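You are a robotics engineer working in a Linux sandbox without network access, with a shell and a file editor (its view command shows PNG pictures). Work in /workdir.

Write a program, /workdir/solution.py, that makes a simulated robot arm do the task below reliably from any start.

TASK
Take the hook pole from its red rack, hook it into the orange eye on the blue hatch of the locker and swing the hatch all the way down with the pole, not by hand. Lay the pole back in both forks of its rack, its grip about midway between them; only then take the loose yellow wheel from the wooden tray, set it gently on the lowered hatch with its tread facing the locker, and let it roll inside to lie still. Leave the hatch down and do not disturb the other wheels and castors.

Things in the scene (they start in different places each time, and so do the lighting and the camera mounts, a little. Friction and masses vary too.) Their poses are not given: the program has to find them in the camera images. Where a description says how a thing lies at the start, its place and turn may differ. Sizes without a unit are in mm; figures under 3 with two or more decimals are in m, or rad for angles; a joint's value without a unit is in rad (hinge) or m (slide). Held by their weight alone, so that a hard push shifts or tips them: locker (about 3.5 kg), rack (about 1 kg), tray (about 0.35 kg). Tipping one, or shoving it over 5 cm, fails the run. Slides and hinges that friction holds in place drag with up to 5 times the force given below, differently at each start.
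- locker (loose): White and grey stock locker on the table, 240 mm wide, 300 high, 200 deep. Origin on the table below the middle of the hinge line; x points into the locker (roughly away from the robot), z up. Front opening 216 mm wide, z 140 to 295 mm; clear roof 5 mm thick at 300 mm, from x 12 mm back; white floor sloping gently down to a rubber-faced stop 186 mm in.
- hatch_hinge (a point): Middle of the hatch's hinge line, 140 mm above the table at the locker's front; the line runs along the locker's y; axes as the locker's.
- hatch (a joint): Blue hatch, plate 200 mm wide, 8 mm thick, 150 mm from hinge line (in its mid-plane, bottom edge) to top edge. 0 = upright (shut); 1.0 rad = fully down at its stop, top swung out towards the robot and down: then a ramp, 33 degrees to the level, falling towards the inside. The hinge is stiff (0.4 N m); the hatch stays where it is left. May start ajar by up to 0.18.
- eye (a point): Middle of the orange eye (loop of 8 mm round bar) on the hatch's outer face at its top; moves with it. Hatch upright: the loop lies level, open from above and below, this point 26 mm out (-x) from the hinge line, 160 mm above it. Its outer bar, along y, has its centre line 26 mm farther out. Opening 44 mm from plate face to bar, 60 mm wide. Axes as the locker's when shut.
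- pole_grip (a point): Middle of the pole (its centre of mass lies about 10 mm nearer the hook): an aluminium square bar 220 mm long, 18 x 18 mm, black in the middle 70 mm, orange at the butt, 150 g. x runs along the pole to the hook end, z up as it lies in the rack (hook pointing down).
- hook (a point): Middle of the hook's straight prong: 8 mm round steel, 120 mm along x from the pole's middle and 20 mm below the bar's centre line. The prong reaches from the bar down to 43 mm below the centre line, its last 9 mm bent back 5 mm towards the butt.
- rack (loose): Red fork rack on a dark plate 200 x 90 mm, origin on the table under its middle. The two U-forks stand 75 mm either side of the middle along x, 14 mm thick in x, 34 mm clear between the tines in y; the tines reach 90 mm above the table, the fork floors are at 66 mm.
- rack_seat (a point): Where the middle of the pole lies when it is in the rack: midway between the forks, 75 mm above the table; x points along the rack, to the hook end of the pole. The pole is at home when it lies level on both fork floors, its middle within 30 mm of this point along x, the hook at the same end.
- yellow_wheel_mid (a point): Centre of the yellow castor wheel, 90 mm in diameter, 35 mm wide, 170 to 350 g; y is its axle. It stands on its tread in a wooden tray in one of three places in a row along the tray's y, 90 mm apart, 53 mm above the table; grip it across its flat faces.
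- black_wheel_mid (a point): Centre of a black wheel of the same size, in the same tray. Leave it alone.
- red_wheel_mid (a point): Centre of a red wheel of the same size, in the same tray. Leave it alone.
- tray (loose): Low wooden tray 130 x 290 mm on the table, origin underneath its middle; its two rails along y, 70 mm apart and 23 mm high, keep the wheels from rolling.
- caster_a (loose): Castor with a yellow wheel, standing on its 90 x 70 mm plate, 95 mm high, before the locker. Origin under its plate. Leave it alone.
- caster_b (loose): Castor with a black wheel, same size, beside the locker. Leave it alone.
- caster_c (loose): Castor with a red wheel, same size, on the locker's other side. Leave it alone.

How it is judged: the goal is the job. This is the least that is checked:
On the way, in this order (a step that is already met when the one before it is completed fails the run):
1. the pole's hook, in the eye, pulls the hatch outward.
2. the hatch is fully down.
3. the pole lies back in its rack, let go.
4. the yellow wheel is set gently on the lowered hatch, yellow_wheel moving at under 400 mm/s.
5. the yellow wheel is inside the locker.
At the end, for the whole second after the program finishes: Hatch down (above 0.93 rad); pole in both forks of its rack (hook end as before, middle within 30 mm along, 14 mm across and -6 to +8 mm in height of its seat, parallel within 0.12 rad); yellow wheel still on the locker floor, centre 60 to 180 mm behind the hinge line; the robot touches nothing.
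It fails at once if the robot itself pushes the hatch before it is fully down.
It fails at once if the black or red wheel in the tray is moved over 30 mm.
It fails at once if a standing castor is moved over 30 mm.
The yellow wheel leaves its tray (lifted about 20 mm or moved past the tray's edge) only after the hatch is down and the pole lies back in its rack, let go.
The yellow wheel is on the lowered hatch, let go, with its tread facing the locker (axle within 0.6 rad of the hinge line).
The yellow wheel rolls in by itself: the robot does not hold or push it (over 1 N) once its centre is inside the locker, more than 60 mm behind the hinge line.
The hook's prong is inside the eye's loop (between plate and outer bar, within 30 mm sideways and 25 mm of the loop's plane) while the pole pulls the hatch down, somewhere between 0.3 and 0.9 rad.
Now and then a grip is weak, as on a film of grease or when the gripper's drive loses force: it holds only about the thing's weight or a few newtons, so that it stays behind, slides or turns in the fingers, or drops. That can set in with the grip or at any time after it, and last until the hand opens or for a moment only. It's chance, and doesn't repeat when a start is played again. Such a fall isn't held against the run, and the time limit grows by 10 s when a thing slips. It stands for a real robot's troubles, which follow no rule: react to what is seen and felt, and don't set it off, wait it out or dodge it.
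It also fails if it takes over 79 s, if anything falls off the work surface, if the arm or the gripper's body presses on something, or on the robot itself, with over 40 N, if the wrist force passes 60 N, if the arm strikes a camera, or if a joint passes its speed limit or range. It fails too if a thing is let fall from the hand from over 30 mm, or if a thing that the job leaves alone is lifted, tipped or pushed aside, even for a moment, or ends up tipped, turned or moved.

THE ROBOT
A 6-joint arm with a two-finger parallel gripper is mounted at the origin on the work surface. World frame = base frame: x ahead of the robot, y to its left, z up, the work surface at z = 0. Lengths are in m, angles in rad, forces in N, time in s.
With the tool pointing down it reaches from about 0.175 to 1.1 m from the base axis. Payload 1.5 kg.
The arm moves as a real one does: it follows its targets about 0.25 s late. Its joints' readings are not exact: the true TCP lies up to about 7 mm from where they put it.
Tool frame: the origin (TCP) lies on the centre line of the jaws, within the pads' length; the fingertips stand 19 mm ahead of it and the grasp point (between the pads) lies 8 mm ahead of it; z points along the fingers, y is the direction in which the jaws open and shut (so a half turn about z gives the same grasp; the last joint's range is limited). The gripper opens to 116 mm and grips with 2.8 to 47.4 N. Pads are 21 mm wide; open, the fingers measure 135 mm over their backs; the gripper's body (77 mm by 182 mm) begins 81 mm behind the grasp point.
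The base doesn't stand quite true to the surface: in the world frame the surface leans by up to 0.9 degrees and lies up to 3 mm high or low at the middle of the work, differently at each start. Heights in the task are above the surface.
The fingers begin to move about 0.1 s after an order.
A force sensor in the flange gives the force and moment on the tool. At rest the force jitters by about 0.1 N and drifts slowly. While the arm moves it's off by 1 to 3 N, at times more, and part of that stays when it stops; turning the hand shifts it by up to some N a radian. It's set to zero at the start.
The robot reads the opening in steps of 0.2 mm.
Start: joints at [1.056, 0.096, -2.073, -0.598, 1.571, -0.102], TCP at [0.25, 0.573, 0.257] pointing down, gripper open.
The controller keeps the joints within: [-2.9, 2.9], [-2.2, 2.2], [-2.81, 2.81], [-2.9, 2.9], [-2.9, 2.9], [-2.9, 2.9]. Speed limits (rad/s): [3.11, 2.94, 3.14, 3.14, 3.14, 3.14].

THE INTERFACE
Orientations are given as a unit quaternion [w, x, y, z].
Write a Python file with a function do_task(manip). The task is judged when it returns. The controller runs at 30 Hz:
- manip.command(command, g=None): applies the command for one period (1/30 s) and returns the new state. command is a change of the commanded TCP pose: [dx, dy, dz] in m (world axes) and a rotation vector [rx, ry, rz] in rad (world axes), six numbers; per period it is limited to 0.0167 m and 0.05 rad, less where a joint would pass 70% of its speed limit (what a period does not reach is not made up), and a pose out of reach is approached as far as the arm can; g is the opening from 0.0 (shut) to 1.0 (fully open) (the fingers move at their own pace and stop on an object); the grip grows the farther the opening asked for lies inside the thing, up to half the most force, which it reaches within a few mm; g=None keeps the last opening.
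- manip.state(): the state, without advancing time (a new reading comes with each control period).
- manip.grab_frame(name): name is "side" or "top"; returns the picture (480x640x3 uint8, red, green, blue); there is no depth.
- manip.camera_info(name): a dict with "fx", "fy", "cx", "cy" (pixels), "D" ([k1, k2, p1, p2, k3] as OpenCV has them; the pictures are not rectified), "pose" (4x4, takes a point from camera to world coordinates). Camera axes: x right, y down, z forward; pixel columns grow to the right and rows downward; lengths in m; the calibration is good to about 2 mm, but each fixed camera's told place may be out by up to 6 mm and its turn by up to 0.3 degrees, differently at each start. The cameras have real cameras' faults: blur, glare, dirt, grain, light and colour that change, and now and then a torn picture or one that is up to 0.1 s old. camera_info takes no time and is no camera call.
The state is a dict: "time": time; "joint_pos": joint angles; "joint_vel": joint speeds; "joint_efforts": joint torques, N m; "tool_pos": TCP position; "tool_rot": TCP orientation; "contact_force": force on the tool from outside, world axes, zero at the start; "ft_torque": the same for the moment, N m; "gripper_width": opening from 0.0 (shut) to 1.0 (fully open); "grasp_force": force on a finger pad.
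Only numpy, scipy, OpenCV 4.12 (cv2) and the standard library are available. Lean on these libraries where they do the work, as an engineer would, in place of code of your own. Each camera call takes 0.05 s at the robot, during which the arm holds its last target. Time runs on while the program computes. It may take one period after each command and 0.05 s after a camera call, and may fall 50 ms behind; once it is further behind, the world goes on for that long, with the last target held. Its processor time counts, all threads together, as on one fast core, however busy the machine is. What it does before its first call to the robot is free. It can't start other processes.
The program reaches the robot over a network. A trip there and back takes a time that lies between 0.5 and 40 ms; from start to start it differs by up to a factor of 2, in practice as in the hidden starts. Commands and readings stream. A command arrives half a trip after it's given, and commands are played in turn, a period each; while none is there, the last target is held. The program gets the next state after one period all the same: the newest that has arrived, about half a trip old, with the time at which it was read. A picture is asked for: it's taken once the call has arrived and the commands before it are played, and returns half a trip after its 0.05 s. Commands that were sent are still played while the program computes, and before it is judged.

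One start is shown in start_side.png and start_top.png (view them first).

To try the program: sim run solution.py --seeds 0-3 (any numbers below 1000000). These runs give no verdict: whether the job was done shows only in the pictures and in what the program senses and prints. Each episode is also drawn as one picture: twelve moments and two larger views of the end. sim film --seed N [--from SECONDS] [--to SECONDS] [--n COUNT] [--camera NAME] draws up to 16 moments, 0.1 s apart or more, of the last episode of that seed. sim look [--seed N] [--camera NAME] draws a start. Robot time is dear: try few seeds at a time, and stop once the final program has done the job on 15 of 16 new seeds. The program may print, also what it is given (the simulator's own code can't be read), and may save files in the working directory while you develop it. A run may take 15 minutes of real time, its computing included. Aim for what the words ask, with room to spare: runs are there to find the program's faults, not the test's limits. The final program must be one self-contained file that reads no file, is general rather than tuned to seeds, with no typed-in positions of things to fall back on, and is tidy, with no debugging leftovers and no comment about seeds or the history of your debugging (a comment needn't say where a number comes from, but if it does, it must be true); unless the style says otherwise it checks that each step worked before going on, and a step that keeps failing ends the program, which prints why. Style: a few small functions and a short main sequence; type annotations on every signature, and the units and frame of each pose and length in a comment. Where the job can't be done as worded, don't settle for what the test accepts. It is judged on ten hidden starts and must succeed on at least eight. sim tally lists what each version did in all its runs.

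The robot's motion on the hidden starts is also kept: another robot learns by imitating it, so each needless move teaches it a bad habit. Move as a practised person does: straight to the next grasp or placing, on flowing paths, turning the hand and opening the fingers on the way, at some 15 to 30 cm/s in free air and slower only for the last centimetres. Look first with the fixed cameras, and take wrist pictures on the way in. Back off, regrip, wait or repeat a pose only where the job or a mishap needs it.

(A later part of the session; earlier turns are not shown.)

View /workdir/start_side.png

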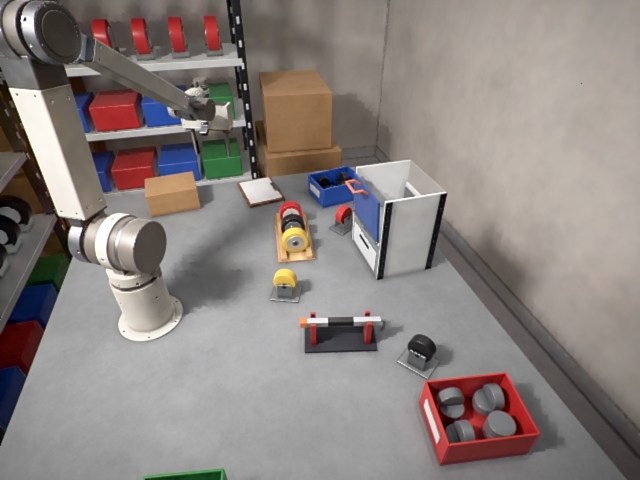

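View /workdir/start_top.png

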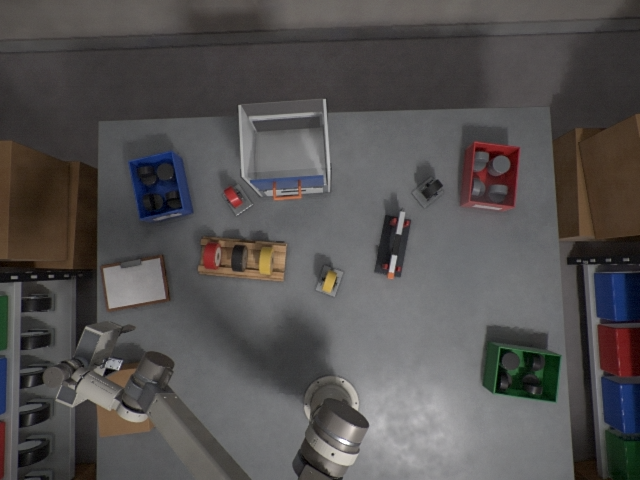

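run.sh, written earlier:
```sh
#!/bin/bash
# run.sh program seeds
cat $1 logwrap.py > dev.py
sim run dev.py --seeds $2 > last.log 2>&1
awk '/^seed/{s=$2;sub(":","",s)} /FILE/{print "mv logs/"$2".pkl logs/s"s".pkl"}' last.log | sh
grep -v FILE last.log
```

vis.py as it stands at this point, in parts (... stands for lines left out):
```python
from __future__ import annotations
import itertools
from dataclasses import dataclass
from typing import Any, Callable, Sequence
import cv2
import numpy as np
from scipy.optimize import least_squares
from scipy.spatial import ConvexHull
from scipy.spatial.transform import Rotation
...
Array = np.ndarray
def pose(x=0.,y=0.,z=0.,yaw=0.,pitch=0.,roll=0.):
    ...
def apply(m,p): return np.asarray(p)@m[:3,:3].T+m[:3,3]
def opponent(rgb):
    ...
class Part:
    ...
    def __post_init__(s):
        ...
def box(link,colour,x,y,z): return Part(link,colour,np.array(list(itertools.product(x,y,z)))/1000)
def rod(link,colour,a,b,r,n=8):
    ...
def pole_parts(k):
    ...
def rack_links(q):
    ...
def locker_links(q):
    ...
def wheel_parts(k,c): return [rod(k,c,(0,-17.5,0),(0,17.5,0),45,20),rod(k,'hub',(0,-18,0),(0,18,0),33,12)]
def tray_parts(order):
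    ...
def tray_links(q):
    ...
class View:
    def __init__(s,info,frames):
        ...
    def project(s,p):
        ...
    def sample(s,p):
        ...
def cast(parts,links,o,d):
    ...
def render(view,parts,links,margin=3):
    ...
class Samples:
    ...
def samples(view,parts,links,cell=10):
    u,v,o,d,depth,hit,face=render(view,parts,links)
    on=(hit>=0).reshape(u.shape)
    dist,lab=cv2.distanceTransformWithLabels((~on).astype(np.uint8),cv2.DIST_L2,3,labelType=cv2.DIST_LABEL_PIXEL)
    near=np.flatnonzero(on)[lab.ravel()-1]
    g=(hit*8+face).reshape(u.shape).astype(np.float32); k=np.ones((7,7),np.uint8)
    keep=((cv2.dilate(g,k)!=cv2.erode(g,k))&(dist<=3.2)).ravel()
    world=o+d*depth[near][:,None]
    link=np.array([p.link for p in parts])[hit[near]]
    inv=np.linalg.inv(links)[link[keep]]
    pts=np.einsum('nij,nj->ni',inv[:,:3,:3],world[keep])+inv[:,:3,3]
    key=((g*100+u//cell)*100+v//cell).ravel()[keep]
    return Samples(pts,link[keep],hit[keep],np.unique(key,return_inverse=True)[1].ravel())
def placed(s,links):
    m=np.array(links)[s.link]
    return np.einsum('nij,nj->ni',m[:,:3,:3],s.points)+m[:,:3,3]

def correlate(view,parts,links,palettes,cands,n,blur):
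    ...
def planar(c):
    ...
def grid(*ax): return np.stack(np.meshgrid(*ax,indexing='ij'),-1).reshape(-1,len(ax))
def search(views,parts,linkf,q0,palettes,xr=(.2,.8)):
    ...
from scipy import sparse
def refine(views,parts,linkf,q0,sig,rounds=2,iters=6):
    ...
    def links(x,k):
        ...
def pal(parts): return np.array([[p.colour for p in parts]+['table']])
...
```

```bash
cd /workdir; cat > part_vision.py <<'E'
"""Lower a locker's hatch with a hook pole, rack the pole, and roll the yellow wheel in.

Lengths are in m, angles in rad, forces in N and times in s, unless a comment says mm.
A pose is a 4x4 matrix, in the world frame unless a comment names another one.
The hand frame is the tool frame turned over: origin at the TCP, z back up the fingers,
y along the jaws' travel. A grip is the hand's pose in the frame of the thing it holds.
"""
from __future__ import annotations

import itertools
from typing import Any, Callable, NamedTuple, Sequence

import cv2
import numpy as np
from scipy import sparse
from scipy.spatial import ConvexHull
from scipy.spatial.transform import Rotation

Array = np.ndarray
Span = tuple[float, float]
inv = np.linalg.inv


class Mishap(Exception):
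    """A step did not work; the message says why."""


# ---------------------------------------------------------------- geometry

def pose(x: float = 0, y: float = 0, z: float = 0,
         yaw: float = 0, pitch: float = 0, roll: float = 0) -> Array:
    """Pose from a position (m) and z-y-x Euler angles (rad); negative pitch raises the x axis."""
    return poses(np.array([[x, y, z, yaw, pitch, roll]], float))[0]


def poses(rows: Array) -> Array:
    """Poses (N, 4, 4) from rows of x, y, z (m), yaw, pitch, roll (rad)."""
    result = np.tile(np.eye(4), (len(rows), 1, 1))
    result[:, :3, :3] = Rotation.from_euler("ZYX", rows[:, 3:]).as_matrix()
    result[:, :3, 3] = rows[:, :3]
    return result


def coords(frame: Array) -> Array:
    """x, y, z (m), yaw, pitch, roll (rad) of a pose."""
    return np.r_[frame[:3, 3], Rotation.from_matrix(frame[:3, :3]).as_euler("ZYX")]


def apply(frame: Array, points: Any) -> Array:
    """Points (m) given in a frame, expressed in that frame's parent."""
    return np.asarray(points) @ frame[:3, :3].T + frame[:3, 3]


def raised(frame: Array, height: float) -> Array:
    """A pose moved up the world's z by height (m)."""
    return pose(z=height) @ frame


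def grid(*axes: Any) -> Array:
    """Every combination of the axes' values, one in each row."""
    return np.stack(np.meshgrid(*axes, indexing="ij"), -1).reshape(-1, len(axes)).astype(float)


def around(reach: float, step: float) -> Array:
    """Even steps from -reach to +reach."""
    return np.arange(-round(reach / step), round(reach / step) + 1) * step


# ---------------------------------------------------------------- models of the things

RGB = {"table": (135, 135, 135), "dark": (40, 40, 42), "red": (185, 45, 45),
       "orange": (225, 120, 55), "metal": (190, 190, 190), "blue": (55, 80, 150),
       "white": (190, 190, 185), "wood": (175, 130, 80), "yellow": (205, 185, 55),
       "rubber": (90, 90, 90), "hub": (150, 140, 125)}


class Part:
    """A convex solid of one colour, fixed to one link of a thing."""

    def __init__(self, link: int, colour: str, corners_mm: Array) -> None:
        self.link, self.colour = link, colour
        self.corners = corners_mm / 1000  # m, link frame
        self.planes = np.unique(ConvexHull(self.corners).equations.round(6), axis=0)


def box(link: int, colour: str, x: Span, y: Span, z: Span) -> Part:
    """A box from its spans (mm, link frame)."""
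    return Part(link, colour, grid(x, y, z))


def rod(link: int, colour: str, a: Sequence[float], b: Sequence[float], radius: float) -> Part:
    """A round bar from a to b (mm, link frame), radius in mm."""
    across = np.linalg.svd(np.subtract(b, a)[None])[2][1:]
    turn = np.linspace(0, 2 * np.pi, 8 if radius < 10 else 20, endpoint=False)
    ring = radius * np.c_[np.cos(turn), np.sin(turn)] @ across
    return Part(link, colour, np.vstack([ring + a, ring + b]))


def pole_parts(link: int) -> list[Part]:
    bands = {(-110, -92): "orange", (-92, -35): "metal", (-35, 35): "dark", (35, 110): "metal"}
    return [box(link, colour, x, (-9, 9), (-9, 9)) for x, colour in bands.items()]


def wheel_parts(link: int, colour: str) -> list[Part]:
    return [rod(link, colour, (0, -17.5, 0), (0, 17.5, 0), 45),
            rod(link, "hub", (0, -18, 0), (0, 18, 0), 33)]


def tray_parts(colours: Sequence[str]) -> list[Part]:
    return [box(0, "wood", (-65, 65), (-145, 145), (0, 8)),
            *(box(0, "wood", x, (-145, 145), (8, 23)) for x in ((-55, -35), (35, 55))),
            *(part for k, colour in enumerate(colours) for part in wheel_parts(k + 1, colour))]


RACK = [box(0, "dark", (-100, 100), (-45, 45), (0, 8)),
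        *(box(0, "red", x, y, (8, top)) for x in ((-82, -68), (68, 82))
          for y, top in (((-27, -17), 90), ((-17, 17), 66), ((17, 27), 90)))]
HATCH = [box(1, "blue", (-4, 4), (-100, 100), (4, 150)),
         rod(1, "orange", (-52, -38, 160), (-52, 38, 160), 4),
         *(rod(1, "orange", (-24, y, 160), (x, y, z), 4)
           for y in (-34, 34) for x, z in ((-52, 160), (-4, 144)))]
LOCKER = [*HATCH,
          *(box(0, "white", (0, 202), y, (0, 300)) for y in ((-120, -108), (108, 120))),
          *(box(0, "dark", x, y, (0, 299))
            for x in ((-1, 22), (180, 203)) for y in ((-123, -120), (120, 123))),
          box(0, "white", (3, 192), (-108, 108), (0, 130)),
          box(0, "white", (192, 202), (-108, 108), (0, 216)),
          box(0, "rubber", (187, 192), (-104, 104), (130, 212))]
CASTOR = [box(0, "table", (-45, 45), (-35, 35), (0, 5)),
          box(0, "rubber", (-20, 20), (-19, 19), (5, 60)),
          rod(0, "yellow", (0, -15, 58), (0, 15, 58), 37)]
GRIPPER = [box(0, "hidden", (-30, 30), (-95, 95), (68, 160)),
           box(0, "hidden", (-60, 30), (-30, 30), (60, 260)),
           *(box(0, "hidden", (-14, 14), y, (-22, 70)) for y in ((-24, -9), (9, 24)))]


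def rack_links(q: Array) -> Array:
    """Rack and pole, from the rack's x, y, yaw and the pole's x, y, yaw in the rack's frame."""
    rack = pose(q[0], q[1], 0, q[2])
    return np.array([rack, rack @ pose(q[3], q[4], 0.075, q[5])])


def locker_links(q: Array) -> Array:
    """Locker and hatch (origin on the hinge line), from x, y, yaw and the hatch's angle."""
    locker = pose(q[0], q[1], 0, q[2])
    return np.array([locker, locker @ pose(z=0.14, pitch=-q[3])])


def tray_links(q: Array) -> Array:
    """Tray and wheels, from the tray's x, y, yaw and each wheel's x, y off its place."""
    tray = pose(q[0], q[1], 0, q[2])
    return np.array([tray, *(tray @ pose(x, y + 0.09 * (k - 1), 0.053)
                             for k, (x, y) in enumerate(q[3:].reshape(3, 2)))])


# ---------------------------------------------------------------- vision

SEARCH_X, SEARCH_Y = (0.2, 0.85), (-0.52, 0.52)  # m, world: the area that is searched
CAMERA_ERROR = (0.004, 0.004, 0.001, 0.006, 0.006, 0.003)  # m, world xyz, top then side


def opponent(rgb: Any) -> Array:
    """Colours as brightness, red minus green, and yellow minus blue."""
    mix = np.float32([[1 / 6, 1, 0.5], [1 / 6, -1, 0.5], [1 / 6, 0, -1]])
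    return np.asarray(rgb, np.float32) @ mix


class View:
    """A rectified picture, white-balanced on the table.

    shift (m, world) is how far this camera sees things from where they are taken to be.
    """

    def __init__(self, manip: Any, name: str, shift: Array, count: int) -> None:
        info = manip.camera_info(name)
        matrix = np.array([[info["fx"], 0, info["cx"]], [0, info["fy"], info["cy"]], [0, 0, 1]])
        frames = [manip.grab_frame(name) for _ in range(count)]
        frame = np.sort(frames, axis=0)[count // 2] if count > 1 else frames[0]
        rgb = cv2.undistort(frame, matrix, np.asarray(info["D"]))
        camera = pose(*-shift) @ info["pose"]
        self.centre = camera[:3, 3]  # m, world
        self.projection = matrix @ inv(camera)[:3]
        table = self.project(grid(np.linspace(0.2, 0.7, 30), around(0.4, 0.02), [0]))
        grey = np.median(read(rgb, table), axis=0)
        self.image = cv2.GaussianBlur(opponent(rgb * np.float32(135 / grey)), (0, 0), 0.6)

    def project(self, points: Array) -> Array:
        """Pixels of points (m, world)."""
        h = points @ self.projection[:, :3].T + self.projection[:, 3]
        return h[:, :2] / h[:, 2:]


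def read(image: Array, pixels: Array) -> Array:
    """Colours of a picture at pixel positions (N, 2)."""
    return cv2.remap(image, np.float32(pixels)[None], None, cv2.INTER_LINEAR,
                     borderMode=cv2.BORDER_REPLICATE)[0]


def look(manip: Any, shifts: Array = np.zeros((2, 3)), count: int = 1) -> list[View]:
    """The top and the side view, each the median of count pictures."""
    return [View(manip, name, shift, count) for name, shift in zip(("top", "side"), shifts)]


def render(view: View, parts: list[Part], links: Array) -> tuple[Array, Array, Array]:
    """Ray-cast a model. For each pixel round it: ray (world), depth (m), 8 * part + face."""
    corners = [view.project(apply(links[part.link], part.corners)) for part in parts]
    shown = np.vstack([c for c, part in zip(corners, parts) if part.colour != "hidden"])
    low, high = np.floor(shown.min(0)) - 3, shown.max(0) + 4
    u, v = np.meshgrid(np.arange(low[0], high[0]), np.arange(low[1], high[1]))
    rays = np.dstack([u, v, np.ones_like(u)]).reshape(-1, 3) @ inv(view.projection[:, :3]).T
    depth, label = np.full(u.size, np.inf), np.full(u.size, -8)
    for index, (part, pixels) in enumerate(zip(parts, corners)):
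        hull = cv2.convexHull(np.int32(np.round(pixels - low)))
        mask = cv2.fillConvexPoly(np.zeros(u.shape, np.uint8), hull, 1)
        near = np.flatnonzero(cv2.dilate(mask, None))
        planes = part.planes @ inv(links[part.link])
        slope = planes[:, :3] @ rays[near].T + 1e-12
        reach = -(planes @ np.r_[view.centre, 1])[:, None] / slope
        entry, leave = np.where(slope < 0, reach, -np.inf), np.where(slope > 0, reach, np.inf)
        hit = entry.max(0) < np.minimum(leave.min(0), depth[near])
        depth[near[hit]] = entry.max(0)[hit]
        label[near[hit]] = 8 * index + entry[:, hit].argmax(0) * (len(planes) == 6)
    return rays, depth, label.reshape(u.shape)


def outline(view: View, parts: list[Part], links: Array) -> tuple[Array, Array, Array, Array]:
    """Samples on both sides of a model's visible edges.

    Returns their points (m, world), their links, their parts (-1 for the background) and
    their patches: small groups that lie on one face and so should be of one colour.
    """
    rays, depth, label = render(view, parts, links)
    gap, nearest = cv2.distanceTransformWithLabels(
        np.uint8(label < 0), cv2.DIST_L2, 3, labelType=cv2.DIST_LABEL_PIXEL)
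    nearest = np.flatnonzero(label >= 0)[nearest.ravel() - 1]
    owner = label.ravel()[nearest] // 8
    edges = cv2.morphologyEx(np.float32(label), cv2.MORPH_GRADIENT, np.ones((7, 7), np.uint8))
    visible = np.array([part.colour != "hidden" for part in parts])[owner]
    keep = ((edges > 0) & (gap < 3.2)).ravel() & visible
    row, column = np.indices(label.shape) // 10
    patch = np.unique(((label * 100 + row) * 100 + column).ravel()[keep], return_inverse=True)[1]
    points = view.centre + rays[keep] * depth[nearest[keep], None]
    link = np.array([part.link for part in parts])[owner[keep]]
    return points, link, label.ravel()[keep] // 8, patch


def correlate(view: View, parts: list[Part], links: Array, motions: Array,
              count: int = 250, blur: float = 0.8) -> Array:
    """Colour correlation (-1 to 1) of a model with a view, after each motion (N, 4, 4, world)."""
    points, _, part, _ = outline(view, parts, links)
    if len(points) == 0:
        return np.zeros(len(motions))
    colours = np.array([p.colour for p in parts] + ["table"])[part]
    _, kind, size = np.unique(colours, return_inverse=True, return_counts=True)
    share = np.cumsum(size[kind] ** -0.6)  # favours the rarer colours
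    pick = np.searchsorted(share, (np.arange(count) + 0.5) / count * share[-1])
    points = np.float32(np.c_[points[pick], np.ones(count)]).T
    model = opponent([RGB[colour] for colour in colours[pick]])
    model = (model - model.mean(0)).ravel()
    image = cv2.GaussianBlur(view.image, (0, 0), blur)
    channels = np.tile(np.eye(3, dtype=np.float32), (count, 1))
    scores = []
    for batch in np.array_split(motions, len(motions) // 1000 + 1):
        u, v, w = np.float32(view.projection @ batch).transpose(1, 0, 2) @ points
        seen = cv2.remap(image, u / w, v / w, cv2.INTER_LINEAR,
                         borderMode=cv2.BORDER_REPLICATE).reshape(len(batch), -1)
        spread = np.einsum("ij,ij->i", seen, seen) - ((seen @ channels) ** 2).sum(1) / count
        scores.append(seen @ model / np.sqrt((spread + 100 * count) * (model @ model + 1)))
    return np.concatenate(scores)


def match(views: list[View], parts: list[Part], links: Array, trials: Array) -> Array:
    """Mean correlation over the views for each trial pose (N, 4, 4) of the model's first link."""
    return np.mean([correlate(view, parts, links, trials @ inv(links[0])) for view in views], 0)


def search(views: list[View], variants: list[list[Part]], links: Array,
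           yaws: Array) -> tuple[float, Array, int]:
    """Find a thing anywhere in the searched area, turned about the vertical by one of the yaws.

    links are its link poses when it stands at the origin. Returns the correlation, its
    x, y (m) and yaw (rad) in the world, and which of the variants fits best.
    """
    spots = grid(np.arange(*SEARCH_X, 0.012), np.arange(*SEARCH_Y, 0.012), [0], yaws, [0], [0])
    middle = pose(np.mean(SEARCH_X), np.mean(SEARCH_Y))
    motions = poses(spots) @ inv(middle)
    rough = np.max([correlate(views[0], parts, middle @ links, motions, 90, 1.5)
                    for parts in variants], axis=0)
    nudges = grid(around(0.015, 0.005), around(0.015, 0.005), [0], around(0.15, 0.05), [0], [0])
    found = []
    for _ in range(3):
        spot = spots[rough.argmax()]
        rough[np.linalg.norm(spots[:, :2] - spot[:2], axis=1) < 0.05] = -1
        for index, parts in enumerate(variants):
            scores = match(views, parts, pose(*spot) @ links, poses(spot + nudges) @ links[0])
            found.append((scores.max(), (spot + nudges[scores.argmax()])[[0, 1, 3]], index))
    return max(found, key=lambda result: result[0])


def refine(views: list[View], parts: list[Part], links_of: Callable[[Array], Array],
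           guess: Array, spread: Sequence[float], shift_scale: float = 1) -> tuple[Array, Array]:
    """Fit a model's parameters so that each patch is of one colour, whatever the light.

    Returns the parameters, and for each camera the shift (m, world) with which it sees them.
    """
    size = len(guess)
    scale = np.r_[spread, np.multiply(CAMERA_ERROR, shift_scale)]
    start, x = np.r_[guess, np.zeros(6)], np.zeros(size + 6)

    def seen_links(x: Array, camera: int) -> Array:
        q = start + x * scale
        return pose(*q[size:].reshape(2, 3)[camera]) @ links_of(q[:size])

    for _ in range(2):
        terms = []
        for camera, view in enumerate(views):
            links = seen_links(x, camera)
            points, link, _, patch = outline(view, parts, links)
            pixels, flow = view.project(points), []
            for nudge in 0.01 * np.eye(len(x)):
                motion = (seen_links(x + nudge, camera) @ inv(links))[link, :3]
                moved = np.einsum("nij,nj->ni", motion[..., :3], points) + motion[..., 3]
                flow.append((view.project(moved) - pixels) / 0.01)
            flow = np.stack(flow, -1)
            pool = sparse.csr_matrix((np.bincount(patch)[patch] ** -0.5,
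                                      (patch, np.arange(len(patch)))))
            terms.append((view.image / 12, pixels - flow @ x, flow, pool))
        for _ in range(7):
            x = x + newton_step(terms, x)
    q = start + x * scale
    return q[:size], q[size:].reshape(2, 3)


def newton_step(terms: list[tuple], x: Array) -> Array:
    """A robust Gauss-Newton step on the colour spread in the patches, under a pixel long."""
    hessian, gradient = 9 * np.eye(len(x)), 9 * x
    for image, origin, flow, pool in terms:
        pixels = origin + flow @ x
        slope = np.stack([read(image, pixels + d) - read(image, pixels - d)
                          for d in 0.5 * np.eye(2)], -1)
        both = np.dstack([read(image, pixels), slope @ flow]).reshape(len(pixels), -1)
        both = (both - pool.T @ (pool @ both)).reshape(-1, len(x) + 1)
        error, jacobian = both[:, 0], both[:, 1:]
        weighted = jacobian.T * np.repeat((1 + (error.reshape(-1, 3) ** 2).sum(1)) ** -0.5, 3)
        hessian, gradient = hessian + weighted @ jacobian, gradient + weighted @ error
    step = -1.5 * np.linalg.solve(hessian, gradient)
    return step / max(1, *(np.abs(flow @ step).max() / 0.6 for _, _, flow, _ in terms))


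E
cat > part_task.py <<'E'
class Scene:
    """Where the things are, as last seen."""

    def __init__(self, manip: Any) -> None:
        views = look(manip, count=3)
        q, self.rack_shifts, _ = locate(views, "rack", [RACK + pole_parts(1)], rack_links,
                                        [0, 0, 0], [0.008, 0.004, 0.02])
        self.rack, self.pole = rack_links(q)
        self.locker_q, self.locker_shifts, _ = locate(views, "locker", [LOCKER], locker_links,
                                                      [0.09], [0.1])
        orders = list(itertools.permutations(("yellow", "red", "dark")))
        q, self.tray_shifts, order = locate(views, "tray", [tray_parts(o) for o in orders],
                                            tray_links, [0] * 6, [0.003] * 6)
        self.tray, *wheels = tray_links(q)
        self.wheel = wheels[orders[order].index("yellow")]

    def locker_at(self, angle: float) -> Array:
        """Poses of locker and hatch with the hatch at angle (rad)."""
        return locker_links(np.r_[self.locker_q[:3], angle])

    @property
    def angle(self) -> float:
        """The hatch's angle (rad)."""
        return self.locker_q[3]


def locate(views: list[View], name: str, variants: list[list[Part]],
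           links_of: Callable[[Array], Array], joints: Sequence[float],
           spread: Sequence[float]) -> tuple[Array, Array, int]:
    """A standing thing's x, y, yaw and joints, the cameras' shifts at it, and its variant."""
    score, spot, index = search(views, variants, links_of(np.r_[0, 0, 0, joints]),
                                around(0.6, 0.15))
    if score < 0.33:
        raise Mishap(f"cannot find the {name} in the pictures")
    q, shifts = refine(views, variants[index], links_of, np.r_[spot, joints],
                       [0.02, 0.02, 0.1, *spread])
    return q, shifts, index


def see_hatch(views: list[View], scene: Scene, near: float) -> float:
    """The hatch's angle (rad); near (rad) is where it is expected."""
    angles = np.arange(0, 1.1, 0.01)
    trials = scene.locker_at(0)[1] @ poses(grid([0], [0], [0], [0], -angles, [0]))
    hatch = scene.locker_at(near)[1]
    return angles[match(views, HATCH, np.array([hatch, hatch]), trials).argmax()]


def see_grip(views: list[View], hand: Array, grip: Array) -> Array:
    """The grip on the pole, which may have slid along or turned between the pads."""
    links = np.array([hand @ inv(grip), hand])
    parts = pole_parts(0) + [Part(1, "hidden", 1000 * part.corners) for part in GRIPPER]
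    best = coords(grip)
    for slides, lifts, turns in ((around(0.09, 0.006), around(0.008, 0.008), around(1.6, 0.05)),
                                 (around(0.006, 0.002), around(0.008, 0.002), around(0.06, 0.015))):
        rows = best + grid(slides, [0], lifts, [0], turns, [0])
        doubt = 0.02 * np.log1p((((rows - coords(grip)) / (0.006, 1, 0.004, 1, 0.12, 1)) ** 2).sum(1))
        scores = match(views, parts, links, hand @ inv(poses(rows)))
        best = rows[(scores - doubt).argmax()]
    print("see_grip", (best - coords(grip)).round(3), scores.max().round(2))
    return pose(*best)


# ---------------------------------------------------------------- the arm

PERIOD = 1 / 30  # s
FAST, MEDIUM, SLOW, CREEP = 0.28, 0.15, 0.07, 0.03  # m/s
TURN_RATE = 0.9  # rad/s
STROKE = 0.116  # m between the pads when fully open
Leg = tuple[Array, float]  # a hand pose (world) and the speed (m/s) on the way to it


class Dropped(Mishap):
    """The thing is no longer between the pads."""


class Arm:
    """Streams smooth paths of the hand to the robot, and watches the grip and the force."""

    def __init__(self, manip: Any) -> None:
        self.manip, self.state = manip, manip.state()
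        self.target = coords(self.hand)  # the hand's commanded coordinates, world
        self.opening = STROKE  # m, commanded
        self.held = 0.0  # m, width of the thing in the hand; 0 when it is empty
        self.forces = [np.zeros(3)] * 20  # N, world: the readings so far

    @property
    def hand(self) -> Array:
        """The hand's pose (world) as the joints read."""
        frame = pose(*self.state["tool_pos"])
        frame[:3, :3] = Rotation.from_quat(self.state["tool_rot"], scalar_first=True).as_matrix()
        return frame @ np.diag([1, -1, -1, 1])

    @property
    def width(self) -> float:
        """Gap between the pads (m)."""
        return self.state["gripper_width"] * STROKE

    def force(self, count: int = 2, ago: int = 0) -> Array:
        """Mean force (N, world) over count periods that ended ago periods back."""
        return np.mean(self.forces[len(self.forces) - ago - count:][:count], axis=0)

    def step(self, target: Array) -> None:
        """Command the hand's coordinates (world) for one period."""
        turn = Rotation.from_euler("ZYX", target[3:]) * Rotation.from_euler("ZYX", self.target[3:]).inv()
        self.state = self.manip.command(np.r_[target[:3] - self.target[:3], turn.as_rotvec()],
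                                        self.opening / STROKE)
        self.target = target
        self.forces.append(self.state["contact_force"])
        if self.width < self.held - 0.006:
            self.held = 0.0
            raise Dropped("it slipped out of the fingers")

    def wait(self, duration: float, until: Callable[[], bool] = lambda: False) -> bool:
        """Hold the target for duration (s); True if until() ended the wait."""
        for _ in range(round(duration / PERIOD)):
            self.step(self.target)
            if until():
                return True
        return False

    def halt(self) -> None:
        """Take back the lead that the target has on the hand."""
        start, here = self.target, coords(self.hand)
        count = int(np.abs((here - start) / (0.009, 0.009, 0.009, 0.025, 0.025, 0.025)).max()) + 1
        for target in np.linspace(start, here, count + 1)[1:]:
            self.step(target)

    def move(self, *legs: Leg, until: Callable[[], bool] = lambda: False,
             settle: float = 0.0) -> bool:
        """Follow the legs with rounded corners, then wait settle (s) for the hand to arrive.

        Halts and returns True as soon as until() holds.
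        """
        points = np.array([self.target, *(coords(frame) for frame, _ in legs)])
        steps = np.diff(points, axis=0)
        durations = np.maximum(np.linalg.norm(steps[:, :3], axis=1) / [speed for _, speed in legs],
                               np.linalg.norm(steps[:, 3:], axis=1) / TURN_RATE)
        times = np.r_[0, np.cumsum(durations + 1e-6)]
        window = np.hanning(13)[1:-1] / np.hanning(13).sum()
        ticks = np.arange(-9, (times[-1] + settle) / PERIOD + 11) * PERIOD
        path = np.transpose([np.convolve(np.interp(ticks, times, c), window, "valid")
                             for c in points.T])
        rest = self.force(4)
        for target in path:
            self.step(target)
            if np.linalg.norm(self.force() - rest) > 28:
                self.halt()
                raise Mishap("the hand ran into something")
            if until():
                self.halt()
                return True
        return False

    def grasp(self, width: float) -> bool:
        """Close the fingers; True if they hold a thing of this width (m) firmly."""
        self.opening = 0.0
        self.wait(0.9, lambda: self.state["grasp_force"] > 20)
        self.wait(0.1)
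        if abs(self.width - width) < 0.004 and self.state["grasp_force"] > 15:
            self.held = width
        return self.held > 0

    def release(self, opening: float) -> None:
        """Open the fingers towards opening (m), and wait until they are clear of the thing."""
        clear = min(self.width + 0.012, opening - 0.002)
        self.opening, self.held = opening, 0.0
        self.wait(0.6, lambda: self.width > clear)


# ---------------------------------------------------------------- keeping clear of things

MARGIN = 0.022  # m of clearance that a free move aims for
CLUTTER_TOP = 0.1  # m above the table: top of the wheels, castors and rack
# Points (m) on the hand, the pole and the wheel, each in its own frame.
HAND_POINTS = np.vstack([grid((-0.038, 0.038), around(0.091, 0.026), (0.073, 0.11, 0.145)),
                         grid((-0.011, 0.011), (-0.048, 0, 0.048), (-0.019, 0.03)),
                         grid([-0.07], (-0.02, 0.02), [0.065]),
                         grid([0.035], (-0.035, 0.035), (0.19, 0.24))])
POLE_POINTS = np.vstack([grid(np.linspace(-0.11, 0.124, 9), (-0.009, 0.009), (-0.009, 0.009)),
                         [[0.12, 0, -0.043]]])
WHEEL_POINTS = np.array([[0.045 * np.cos(a), y, 0.045 * np.sin(a)]
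                         for a in np.arange(12) * np.pi / 6 for y in (-0.018, 0.018)])
NOTHING = np.zeros((0, 3))


def sweep(stops: Sequence[Array], points: Array, count: int = 10) -> Array:
    """Points (m, hand frame) in the world as the hand goes straight from pose to pose."""
    rows = [coords(stop) for stop in stops]
    frames = poses(np.vstack([np.linspace(a, b, count) for a, b in zip(rows, rows[1:])]))
    return (points @ frames[:, :3, :3].transpose(0, 2, 1) + frames[:, None, :3, 3]).reshape(-1, 3)


def clearance(points: Array, scene: Scene, angle: float) -> Array:
    """Distance (m) of each point (world) from the locker with its hatch at angle (rad)."""
    locker, hatch = scene.locker_at(angle)
    blocks = ((locker, (0.1, 0, 0.15), (0.102, 0.123, 0.152)),  # frame, centre, half sizes (m)
              (hatch, (0, 0, 0.075), (0.004, 0.1, 0.075)),
              (hatch, (-0.03, 0, 0.155), (0.026, 0.038, 0.009)))
    gaps = []
    for frame, centre, half in blocks:
        outside = np.abs(apply(inv(frame), points) - centre) - half
        gaps.append(np.linalg.norm(np.maximum(outside, 0), axis=1) + np.minimum(outside.max(1), 0))
    return np.min(gaps, axis=0)


def dock(scene: Scene, thing: Array, points: Array, grips: Sequence[Array],
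         height: float, reach: float) -> tuple[Array, list[Array]]:
    """Choose how to reach a thing that the lowered hatch may overhang.

    points (m) outline the thing in its frame; the way in starts height (m) above it and up to
    reach (m) back along its x. Returns the grip and the hand's poses along the way in.
    """
    options = []
    for rank, grip in enumerate(grips):
        outline_points = np.vstack([HAND_POINTS, apply(inv(grip), points)])
        for back in np.linspace(0, reach, 4):
            way = [raised(thing @ pose(-back) @ grip, height), raised(thing @ grip, 0.03), thing @ grip]
            gap = clearance(sweep(way, outline_points, 5), scene, 1.0).min()
            options.append((min(gap, MARGIN) - 0.0005 * rank - 0.02 * back, grip, way))
        if options[-4][0] > MARGIN - 0.0005 * (rank + 1):
            break
    return max(options, key=lambda option: option[0])[1:]


def route(start: Array, goal: Array, scene: Scene, load: Array = NOTHING) -> list[Leg]:
    """Fast legs between two hand poses: straight if that is clear, else by the shortest detour.

    load (m, hand frame) outlines what the hand carries.
    """
    points = np.vstack([HAND_POINTS, load])

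    def gap(stops: Sequence[Array], count: int) -> float:
        swept = sweep(stops, points, count)
        return min(clearance(swept, scene, scene.angle).min(), swept[:, 2].min() - CLUTTER_TOP + 0.01)

    wanted = min(MARGIN, gap([start, start], 1), gap([goal, goal], 1)) - 0.003
    a, b = coords(start), coords(goal)
    best, best_gap = [], gap([start, goal], 30)
    vias = np.vstack([a + share * (b - a) + grid(np.arange(-0.15, 0.01, 0.03), [0], (0, 0.03, 0.07), [0], [0], [0])
                      for share in (0.2, 0.5, 0.8)])
    length = np.linalg.norm((vias - a)[:, :3], axis=1) + np.linalg.norm((vias - b)[:, :3], axis=1)
    for via in poses(vias[length.argsort()]):
        if best_gap >= wanted:
            break
        via_gap = gap([start, via, goal], 16)
        if via_gap > best_gap:
            best, best_gap = [via], via_gap
    print("route", len(best), round(best_gap, 3), round(wanted, 3))
    return [(frame, FAST) for frame in (*best, goal)]


# ---------------------------------------------------------------- the steps

POLE_WIDTH, WHEEL_WIDTH = 0.018, 0.035  # m
EYE_BAR = (-0.052, 0, 0.16)  # m, hatch frame: middle of the eye's outer bar
PULL_PITCH = 0.33  # rad, hook end up: the pull runs along the pole, and the butt clears the clutter


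def pick(arm: Arm, scene: Scene, way: list[Array], opening: float, width: float, lead: list[Leg]) -> bool:
    arm.opening = opening
    start = lead[-1][0] if lead else arm.hand
    arm.move(*lead, *route(start, way[0], scene), (way[1], MEDIUM), (way[2], SLOW), settle=0.15)
    return arm.grasp(width)


def hooked(scene: Scene, angle: float, ahead: float = 0, above: float = 0) -> Array:
    """The pole's pose with its prong on the eye's bar, the hatch being at angle (rad).

    ahead and above (m, pole frame) move the pole from there.
    """
    bar = apply(scene.locker_at(angle)[1], EYE_BAR)
    return pose(*bar, scene.locker_q[2], -PULL_PITCH) @ pose(ahead - 0.112, 0, above + 0.016)


def do_task(manip: Any) -> None:
    np.set_printoptions(precision=3, suppress=True, linewidth=200)
    arm = Arm(manip)
    def mark(n): print(n, '%.2f' % arm.state['time'], coords(arm.hand), arm.force(), round(arm.width*1000,1), round(arm.state['grasp_force'],1))
    scene = Scene(manip)
    print(coords(scene.pole), scene.locker_q, coords(scene.wheel))
    seat = scene.rack @ pose(z=0.075)
    grips = [pose(x, 0, -0.005, pitch=-p) @ pose(z=0.008) for x, p in ((0.01, 0), (0.01, .15), (0.01, .3), (0.01, .45), (-0.005, .5), (-.02, .55))]
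    grip, way = dock(scene, scene.pole, POLE_POINTS, grips, 0.085, 0.05)
    print('grip', coords(grip), coords(way[0]) - coords(way[2]))
    ok = pick(arm, scene, way, 0.06, POLE_WIDTH, []); mark('pole %s' % ok)
    load = apply(inv(grip), POLE_POINTS)
    over = hooked(scene, scene.angle, 0.012, 0.055) @ grip
    arm.move((way[1], MEDIUM), (way[0], FAST), *route(way[0], over, scene, load), settle=0.15); mark('over')
    see_grip(look(manip, scene.locker_shifts), arm.hand, grip)
    arm.move((hooked(scene, scene.angle, 0.017, 0.03) @ grip, SLOW), (hooked(scene, scene.angle, 0.017) @ grip, SLOW)); mark('in')
    axis = hooked(scene, 0)[:3, 0]
    f0 = arm.force(8)
    n = [0]; F = []
    def at():
        bar = apply(inv(scene.locker_at(0)[1]) @ arm.hand @ inv(grip), (0.112, 0, -0.016))
        return np.arctan2(-bar[0], bar[2]) - np.arctan2(0.052, 0.16)
    def watch():
        n[0] += 1
        if n[0] % 15 == 0:
            print('  %.2f %.2f' % (at(), see_hatch([View(manip, 'side', scene.locker_shifts[1], 1)], scene, at())), (arm.force(5) - f0) @ hooked(scene, 0)[:3, :3])
        return at() > 0.93 and (arm.force() - arm.force(5, 5)) @ axis > 3.5
    r = arm.move(*[(hooked(scene, a) @ grip, SLOW if a < 0.95 else CREEP) for a in np.linspace(scene.angle, 1.06, 16)], until=watch, settle=0.2); mark('pulled %s %.3f' % (r, at()))
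    pole = arm.hand @ inv(grip)
    arm.move((pole @ pose(0.014, 0, 0.004) @ grip, SLOW), (pole @ pose(0.012, 0, 0.045) @ grip, MEDIUM), settle=0.15); mark('out')
    views = look(manip, scene.locker_shifts)
    a = see_hatch(views, scene, 1.0)
    scene.locker_q, sh = refine(views, LOCKER, locker_links, np.r_[scene.locker_q[:3], a], [0.01, 0.01, 0.05, 0.05], 0.1)
    print('hatch', a, scene.locker_q)
    g2 = see_grip(views, arm.hand, grip)
    arm.move(*route(arm.hand, way[0], scene, load), (way[1], MEDIUM), (raised(way[2], 0.012), SLOW))
    f0 = arm.force(4)
    r = arm.move((way[2], CREEP), until=lambda: arm.force()[2] - f0[2] > 7, settle=0.2); mark('down %s' % r)
    arm.release(0.06); look(manip)
    lead = [(way[1], MEDIUM), (way[0], FAST)]
    grips = [pose(pitch=-p) @ pose(z=0.008) for p in (0, .2, .4, .6)]
    grip, way = dock(scene, scene.wheel, WHEEL_POINTS, grips, 0.11, 0.1)
    print('grip', coords(grip), coords(way[0]) - coords(way[2]))
    ok = pick(arm, scene, way, 0.08, WHEEL_WIDTH, lead); mark('wheel %s' % ok)
    hatch = scene.locker_at(1.0)[1]
    def ramp(s, h): return pose(*apply(hatch, (0.049 + h, 0, s)), scene.locker_q[2], -0.3) @ pose(z=0.008)
    arm.move((way[1], MEDIUM), (way[0], FAST), *route(way[0], ramp(0.14, 0.04), scene, apply(inv(grip), WHEEL_POINTS)), (raised(ramp(0.065, 0), 0.014), MEDIUM), settle=0.1); mark('overh')
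    f0 = arm.force(4)
    r = arm.move((raised(ramp(0.065, 0), -0.018), 0.025), until=lambda: arm.force()[2] - f0[2] > 2.5); mark('touch %s %.4f' % (r, arm.hand[2, 3] - ramp(0.065, 0)[2, 3]))
    arm.release(0.08)
    arm.move((ramp(0.16, 0.04), MEDIUM))
    for _ in range(3): look(manip); arm.wait(0.3)
E
cat part_vision.py part_task.py > p2.py; ./run.sh p2.py 0-5
```

```text
seed 0: ran (27.86 s, 1.32 s of it while the program computed)
  peaks (forces smoothed over 0.04 s; joint_speed as a share of its limit): {'wrist_N': 40.24, 'joint_speed': 0.22}
  printed:
    [0.374 0.372 0.075 0.018 0.    0.   ] [ 0.676  0.057 -0.092  0.125] [ 0.432 -0.25   0.053 -0.119  0.     0.   ]
    grip [0.01  0.    0.003 0.    0.    0.   ] [0.    0.    0.085 0.    0.    0.   ]
    route 0 0.054 0.019
    pole True 4.54 [ 0.385  0.372  0.079  0.018 -0.003 -0.001] [ 6.732 -7.388  2.273] 17.9 23.7
    route 1 0.022 0.019
    over 6.74 [ 0.493  0.083  0.331 -0.092 -0.316  0.001] [ 7.651 -8.242  1.617] 17.9 23.7
    see_grip [ 0.     0.    -0.008  0.     0.035  0.   ] 0.6
    in 8.06 [ 0.517  0.072  0.289 -0.092 -0.33  -0.   ] [ 7.53 -7.87  1.33] 17.9 23.7
      0.08 0.13 [ 0.31  -0.028 -0.12 ]
      0.25 0.26 [ 6.062 -0.733 -0.387]
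      0.45 0.46 [6.145 0.34  0.976]
      0.66 0.67 [6.264 0.164 0.174]
      0.88 0.88 [ 6.151 -0.487  1.546]
      0.99 0.97 [ 7.892 -0.086  1.513]
    pulled False 1.040 11.81 [ 0.412  0.081  0.16  -0.092 -0.336  0.   ] [15.406 -8.985  6.916] 17.9 23.7
    out 12.84 [ 0.405  0.082  0.197 -0.091 -0.326 -0.001] [ 7.288 -7.728  1.263] 17.9 23.7
    hatch 1.01 [ 0.673  0.055 -0.107  0.993]
    see_grip [-0.002  0.    -0.01   0.    -0.005  0.   ] 0.74
    route 0 -0.008 -0.01
    down True 15.27 [ 0.391  0.377  0.102  0.019 -0.021  0.014] [  0.88  -11.846  39.982] 18.0 23.2
    grip [0.    0.    0.008 0.    0.    0.   ] [0.   0.   0.11 0.   0.   0.  ]
    route 0 0.054 0.019
    wheel True 20.14 [ 0.432 -0.25   0.062 -0.119 -0.003 -0.   ] [ 7.651 -7.811  3.688] 35.1 23.4
    route 1 0.024 0.019
    overh 23.01 [ 0.636  0.056  0.241 -0.111 -0.293 -0.   ] [ 6.906 -8.081  0.207] 35.1 23.4
    touch True 0.0040 24.04 [ 0.647  0.059  0.228 -0.108 -0.313  0.001] [ 9.962 -8.617  8.7  ] 35.1 23.4
seed 1: ran (33.0 s, 1.33 s of it while the program computed)
  peaks (forces smoothed over 0.04 s; joint_speed as a share of its limit): {'wrist_N': 5.99, 'joint_speed': 0.23}
  printed:
    [ 0.489 -0.333  0.075  0.024  0.     0.   ] [0.731 0.033 0.174 0.109] [ 0.496  0.463  0.053 -0.073  0.     0.   ]
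    grip [0.01  0.    0.003 0.    0.    0.   ] [0.    0.    0.085 0.    0.    0.   ]
    route 0 0.054 0.019
    pole True 6.67 [ 0.499 -0.333  0.079  0.024 -0.003 -0.001] [-7.029  0.201  3.428] 17.9 23.7
    route 1 0.022 0.019
    over 8.93 [ 0.556 -0.011  0.336  0.166 -0.322 -0.001] [-7.723 -0.872 -3.192] 17.9 23.7
    see_grip [0.008 0.    0.    0.    0.065 0.   ] 0.48
    in 10.23 [ 0.575  0.006  0.291  0.174 -0.33   0.   ] [-7.08  -1.122 -2.152] 17.9 23.7
      0.05 0.52 [ 0.795 -0.206  2.026]
      0.24 0.42 [5.757 1.02  0.573]
      0.45 0.52 [4.941 1.673 2.414]
      0.65 0.70 [4.541 1.208 2.416]
      0.87 0.90 [4.281 2.02  2.872]
      0.99 1.03 [3.112 2.112 3.544]
      1.05 1.07 [2.935 2.342 3.25 ]
    pulled False 1.051 14.10 [ 0.468 -0.013  0.159  0.174 -0.331 -0.   ] [-5.872  1.555  1.889] 17.9 23.7
    out 15.16 [ 0.465 -0.012  0.201  0.175 -0.331 -0.001] [-7.462 -1.252 -2.487] 17.9 23.7
    hatch 1.08 [0.729 0.028 0.19  1.056]
    see_grip [0.006 0.    0.002 0.    0.235 0.   ] 0.53
    route 0 -0.009 -0.012
    down False 18.59 [ 0.499 -0.333  0.079  0.024 -0.001 -0.001] [-6.112 -0.477  3.104] 17.9 23.7
    grip [0.    0.    0.008 0.    0.    0.   ] [0.   0.   0.11 0.   0.   0.  ]
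    route 0 0.049 0.019
    wheel True 24.27 [ 0.497  0.464  0.062 -0.073 -0.002 -0.   ] [-8.34  -0.821  2.16 ] 35.0 23.7
    route 1 0.024 0.019
    overh 27.48 [ 0.694  0.023  0.243  0.191 -0.297  0.001] [-7.244 -0.953 -3.511] 35.0 23.7
    touch True -0.0130 29.07 [ 0.7    0.023  0.211  0.191 -0.305 -0.001] [-5.693 -0.19   0.836] 35.0 23.7
seed 2: ran (31.9 s, 1.25 s of it while the program computed)
  peaks (forces smoothed over 0.04 s; joint_speed as a share of its limit): {'wrist_N': 10.34, 'joint_speed': 0.28}
  printed:
    [ 0.361 -0.376  0.075 -0.109  0.     0.   ] [ 0.696  0.083 -0.105  0.122] [0.478 0.273 0.053 0.24  0.    0.   ]
    grip [0.01  0.    0.003 0.    0.    0.   ] [0.    0.    0.085 0.    0.    0.   ]
    route 0 0.054 0.019
    pole True 6.69 [ 0.371 -0.377  0.079 -0.109 -0.002 -0.001] [-3.209 -0.697  3.514] 17.9 23.7
    route 1 0.024 0.019
    over 9.49 [ 0.514  0.09   0.334 -0.108 -0.323  0.001] [-2.356 -1.202 -1.399] 17.9 23.6
    see_grip [ 0.004  0.    -0.002  0.     0.05   0.   ] 0.58
    in 10.80 [ 0.538  0.101  0.291 -0.104 -0.331 -0.001] [-2.746 -1.496 -1.406] 17.9 23.6
      0.07 0.12 [0.942 0.148 4.002]
      0.25 0.26 [ 6.228 -0.914  0.459]
      0.46 0.49 [ 5.591 -1.354  1.575]
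      0.65 0.67 [ 5.49  -0.094  1.582]
      0.88 0.87 [5.257 0.204 1.979]
      1.00 1.00 [5.61  0.422 2.093]
    pulled True 1.014 14.28 [ 0.433  0.111  0.164 -0.105 -0.337  0.   ] [ 5.654 -1.793  4.407] 17.9 23.7
    out 15.25 [ 0.426  0.111  0.2   -0.104 -0.327 -0.002] [-2.972 -1.019 -2.168] 17.9 23.7
    hatch 1.0 [ 0.695  0.083 -0.1    1.004]
    see_grip [ 0.     0.    -0.002  0.     0.13   0.   ] 0.53
    route 0 -0.009 -0.012
    down False 19.23 [ 0.371 -0.377  0.079 -0.109 -0.001 -0.   ] [-1.767 -1.212  2.408] 17.9 23.7
    grip [0.    0.    0.008 0.    0.    0.   ] [0.   0.   0.11 0.   0.   0.  ]
    route 0 0.034 0.019
    wheel True 24.41 [ 0.479  0.273  0.062  0.24  -0.003 -0.001] [-1.371 -0.935  2.055] 35.5 23.0
    route 1 0.024 0.019
    overh 26.91 [ 0.655  0.091  0.243 -0.096 -0.293  0.   ] [-2.797 -1.4   -3.205] 35.5 23.0
    touch True 0.0008 28.04 [ 0.668  0.087  0.225 -0.1   -0.311  0.001] [ 0.079 -1.293  5.145] 35.5 23.1
seed 3: ran (29.51 s, 1.33 s of it while the program computed)
  peaks (forces smoothed over 0.04 s; joint_speed as a share of its limit): {'wrist_N': 6.19, 'joint_speed': 0.27}
  printed:
    [0.357 0.356 0.075 0.12  0.    0.   ] [ 0.706 -0.134  0.02   0.134] [ 0.386 -0.188  0.053  0.033  0.     0.   ]
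    grip [0.01  0.    0.003 0.    0.    0.   ] [0.    0.    0.085 0.    0.    0.   ]
    route 0 0.054 0.019
    pole True 4.41 [ 0.367  0.358  0.079  0.12  -0.002  0.   ] [-0.31  -2.225  2.458] 17.9 23.6
    route 1 0.019 0.019
    over 7.28 [ 0.519 -0.128  0.328  0.018 -0.319  0.002] [ 0.569 -2.39  -1.61 ] 17.9 23.6
    see_grip [ 0.     0.    -0.002  0.     0.1    0.   ] 0.66
    in 8.58 [ 0.546 -0.137  0.29   0.02  -0.332 -0.   ] [ 0.663 -2.141 -1.372] 17.9 23.6
      0.08 0.11 [0.831 0.04  2.761]
      0.28 0.28 [3.981 0.625 0.976]
      0.48 0.48 [2.675 0.726 2.687]
      0.69 0.68 [1.923 0.641 2.485]
      0.90 0.86 [0.972 0.957 2.871]
      1.01 0.95 [0.43  1.006 2.824]
    pulled False 1.051 12.30 [ 0.439 -0.139  0.159  0.02  -0.331 -0.   ] [-0.472 -1.243  2.316] 17.9 23.7
    out 13.30 [ 0.436 -0.136  0.2    0.021 -0.33   0.001] [-0.092 -2.308 -1.593] 17.9 23.7
    hatch 1.01 [ 0.71  -0.134  0.034  1.054]
    see_grip [0.    0.    0.    0.    0.265 0.   ] 0.55
    route 0 -0.003 -0.006
    down False 17.35 [ 0.367  0.358  0.079  0.12  -0.001 -0.   ] [ 1.362 -1.785  1.946] 17.9 23.7
    grip [0.    0.    0.008 0.    0.    0.   ] [0.   0.   0.11 0.   0.   0.  ]
    route 0 0.054 0.019
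    wheel True 22.09 [ 0.386 -0.188  0.062  0.033 -0.003  0.   ] [-0.111 -1.561  1.882] 35.0 23.6
    route 1 0.021 0.019
    overh 24.59 [ 0.672 -0.137  0.241  0.03  -0.294  0.003] [ 0.547 -1.95  -2.717] 35.0 23.6
    touch True 0.0003 25.73 [ 0.683 -0.136  0.224  0.035 -0.31  -0.003] [ 3.385 -1.968  4.172] 35.0 23.6
seed 4: ran (16.08 s, 1.12 s of it while the program computed)
  peaks (forces smoothed over 0.04 s; joint_speed as a share of its limit): {'wrist_N': 43.45, 'joint_speed': 0.19}
  printed:
    Traceback (most recent call last):
      File "/workdir/dev.py", line 690, in do_task
        try: _task(L)
             ~~~~~^^^
      File "/workdir/dev.py", line 659, in do_task
        arm.move(*route(arm.hand, way[0], scene, load), (way[1], MEDIUM), (raised(way[2], 0.012), SLOW))
        ~~~~~~~~^^^^^^^^^^^^^^^^^^^^^^^^^^^^^^^^^^^^^^^^^^^^^^^^^^^^^^^^^^^^^^^^^^^^^^^^^^^^^^^^^^^^^^^^
      File "/workdir/dev.py", line 497, in move
        raise Mishap("the hand ran into something")
    program.Mishap: the hand ran into something
    [0.508 0.191 0.075 0.174 0.    0.   ] [ 0.725 -0.034 -0.102  0.107] [ 0.451 -0.176  0.053  0.068  0.     0.   ]
    grip [0.01  0.    0.003 0.    0.    0.   ] [0.    0.    0.085 0.    0.    0.   ]
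    route 0 0.054 0.019
    pole True 4.72 [ 0.518  0.193  0.079  0.174 -0.002 -0.   ] [-0.733  4.341  1.973] 17.9 23.7
    route 1 0.024 0.019
    over 6.66 [ 0.541 -0.008  0.331 -0.094 -0.315 -0.   ] [-0.206  5.23  -2.661] 17.9 23.7
    see_grip [ 0.004  0.    -0.002  0.    -0.02   0.   ] 0.65
    in 7.97 [ 0.57  -0.019  0.294 -0.102 -0.335 -0.   ] [-0.277  6.283 -3.04 ] 17.9 23.7
      0.06 0.11 [-0.206  0.017  0.064]
      0.23 0.24 [ 6.179 -1.131 -0.156]
      0.45 0.46 [5.553 0.302 1.28 ]
      0.64 0.66 [5.874 0.077 0.16 ]
      0.87 0.87 [ 5.519 -0.551  1.211]
      0.99 0.99 [ 6.161 -0.341  1.589]
      1.04 1.01 [ 9.28  -0.169  2.652]
    pulled False 1.039 11.84 [ 0.461 -0.007  0.16  -0.102 -0.336 -0.   ] [7.941 4.679 3.013] 17.9 23.7
    out 12.93 [ 0.455 -0.006  0.199 -0.102 -0.33   0.   ] [-0.531  5.588 -2.756] 17.9 23.7
    hatch 1.01 [ 0.722 -0.034 -0.101  0.991]
    see_grip [ 0.     0.    -0.006  0.     0.05   0.   ] 0.69
    route 0 -0.007 -0.01
seed 5: ran (28.14 s, 1.14 s of it while the program computed)
  peaks (forces smoothed over 0.04 s; joint_speed as a share of its limit): {'wrist_N': 41.86, 'joint_speed': 0.26}
  printed:
    [ 0.335  0.38   0.075 -0.234  0.     0.   ] [ 0.734  0.145 -0.157  0.063] [ 0.527 -0.206  0.053  0.145  0.     0.   ]
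    grip [0.01  0.    0.003 0.    0.    0.   ] [0.    0.    0.085 0.    0.    0.   ]
    route 0 0.054 0.019
    pole True 4.61 [ 0.345  0.378  0.079 -0.234 -0.003 -0.   ] [ 4.058 -2.312  2.045] 17.9 23.7
    route 1 0.019 0.019
    over 6.78 [ 0.556  0.176  0.332 -0.161 -0.32  -0.   ] [ 1.527 -1.929 -0.804] 17.9 23.7
    see_grip [-0.002  0.     0.     0.    -0.03   0.   ] 0.56
    in 8.10 [ 0.587  0.169  0.296 -0.158 -0.334  0.001] [ 2.142 -1.124 -0.754] 17.9 23.7
      0.01 0.09 [0.364 0.303 0.462]
      0.20 0.21 [ 3.396 -0.295  1.095]
      0.41 0.40 [ 2.902 -1.637  3.289]
      0.61 0.58 [ 2.025 -2.226  2.915]
      0.83 0.79 [ 1.224 -1.823  2.914]
      0.97 0.91 [ 0.475 -1.768  2.903]
      1.05 0.98 [-0.047 -2.166  3.205]
    pulled False 1.052 12.12 [ 0.47   0.187  0.159 -0.157 -0.331 -0.   ] [ 0.964 -2.771  2.118] 17.9 23.7
    out 13.12 [ 0.469  0.186  0.202 -0.159 -0.334  0.001] [ 1.804 -1.117 -1.272] 17.9 23.7
    hatch 1.01 [ 0.729  0.14  -0.113  0.964]
    see_grip [ 0.     0.    -0.006  0.     0.22   0.   ] 0.57
    route 1 -0.007 -0.007
    down True 15.43 [ 0.351  0.384  0.102 -0.233 -0.014  0.017] [-2.716 -7.359 38.068] 17.9 23.6
    grip [0.    0.    0.008 0.    0.    0.   ] [0.   0.   0.11 0.   0.   0.  ]
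    route 0 0.054 0.019
    wheel True 20.32 [ 0.528 -0.205  0.062  0.145 -0.003 -0.   ] [ 3.416 -0.325  2.628] 35.0 23.6
    route 1 0.024 0.019
    overh 23.25 [ 0.692  0.14   0.242 -0.116 -0.295 -0.002] [ 1.675 -1.371 -1.524] 35.0 23.6
    touch True 0.0040 24.28 [ 0.702  0.144  0.228 -0.114 -0.312  0.002] [ 4.322 -1.415  4.278] 35.0 23.6
seed 0 drawn, picture: /workdir/pics/film_21_0.png
seed 1 drawn, picture: /workdir/pics/film_21_1.png
seed 2 drawn, picture: /workdir/pics/film_21_2.png
seed 3 drawn, picture: /workdir/pics/film_21_3.png
seed 4 drawn, picture: /workdir/pics/film_21_4.png
seed 5 drawn, picture: /workdir/pics/film_21_5.png
6 run
```

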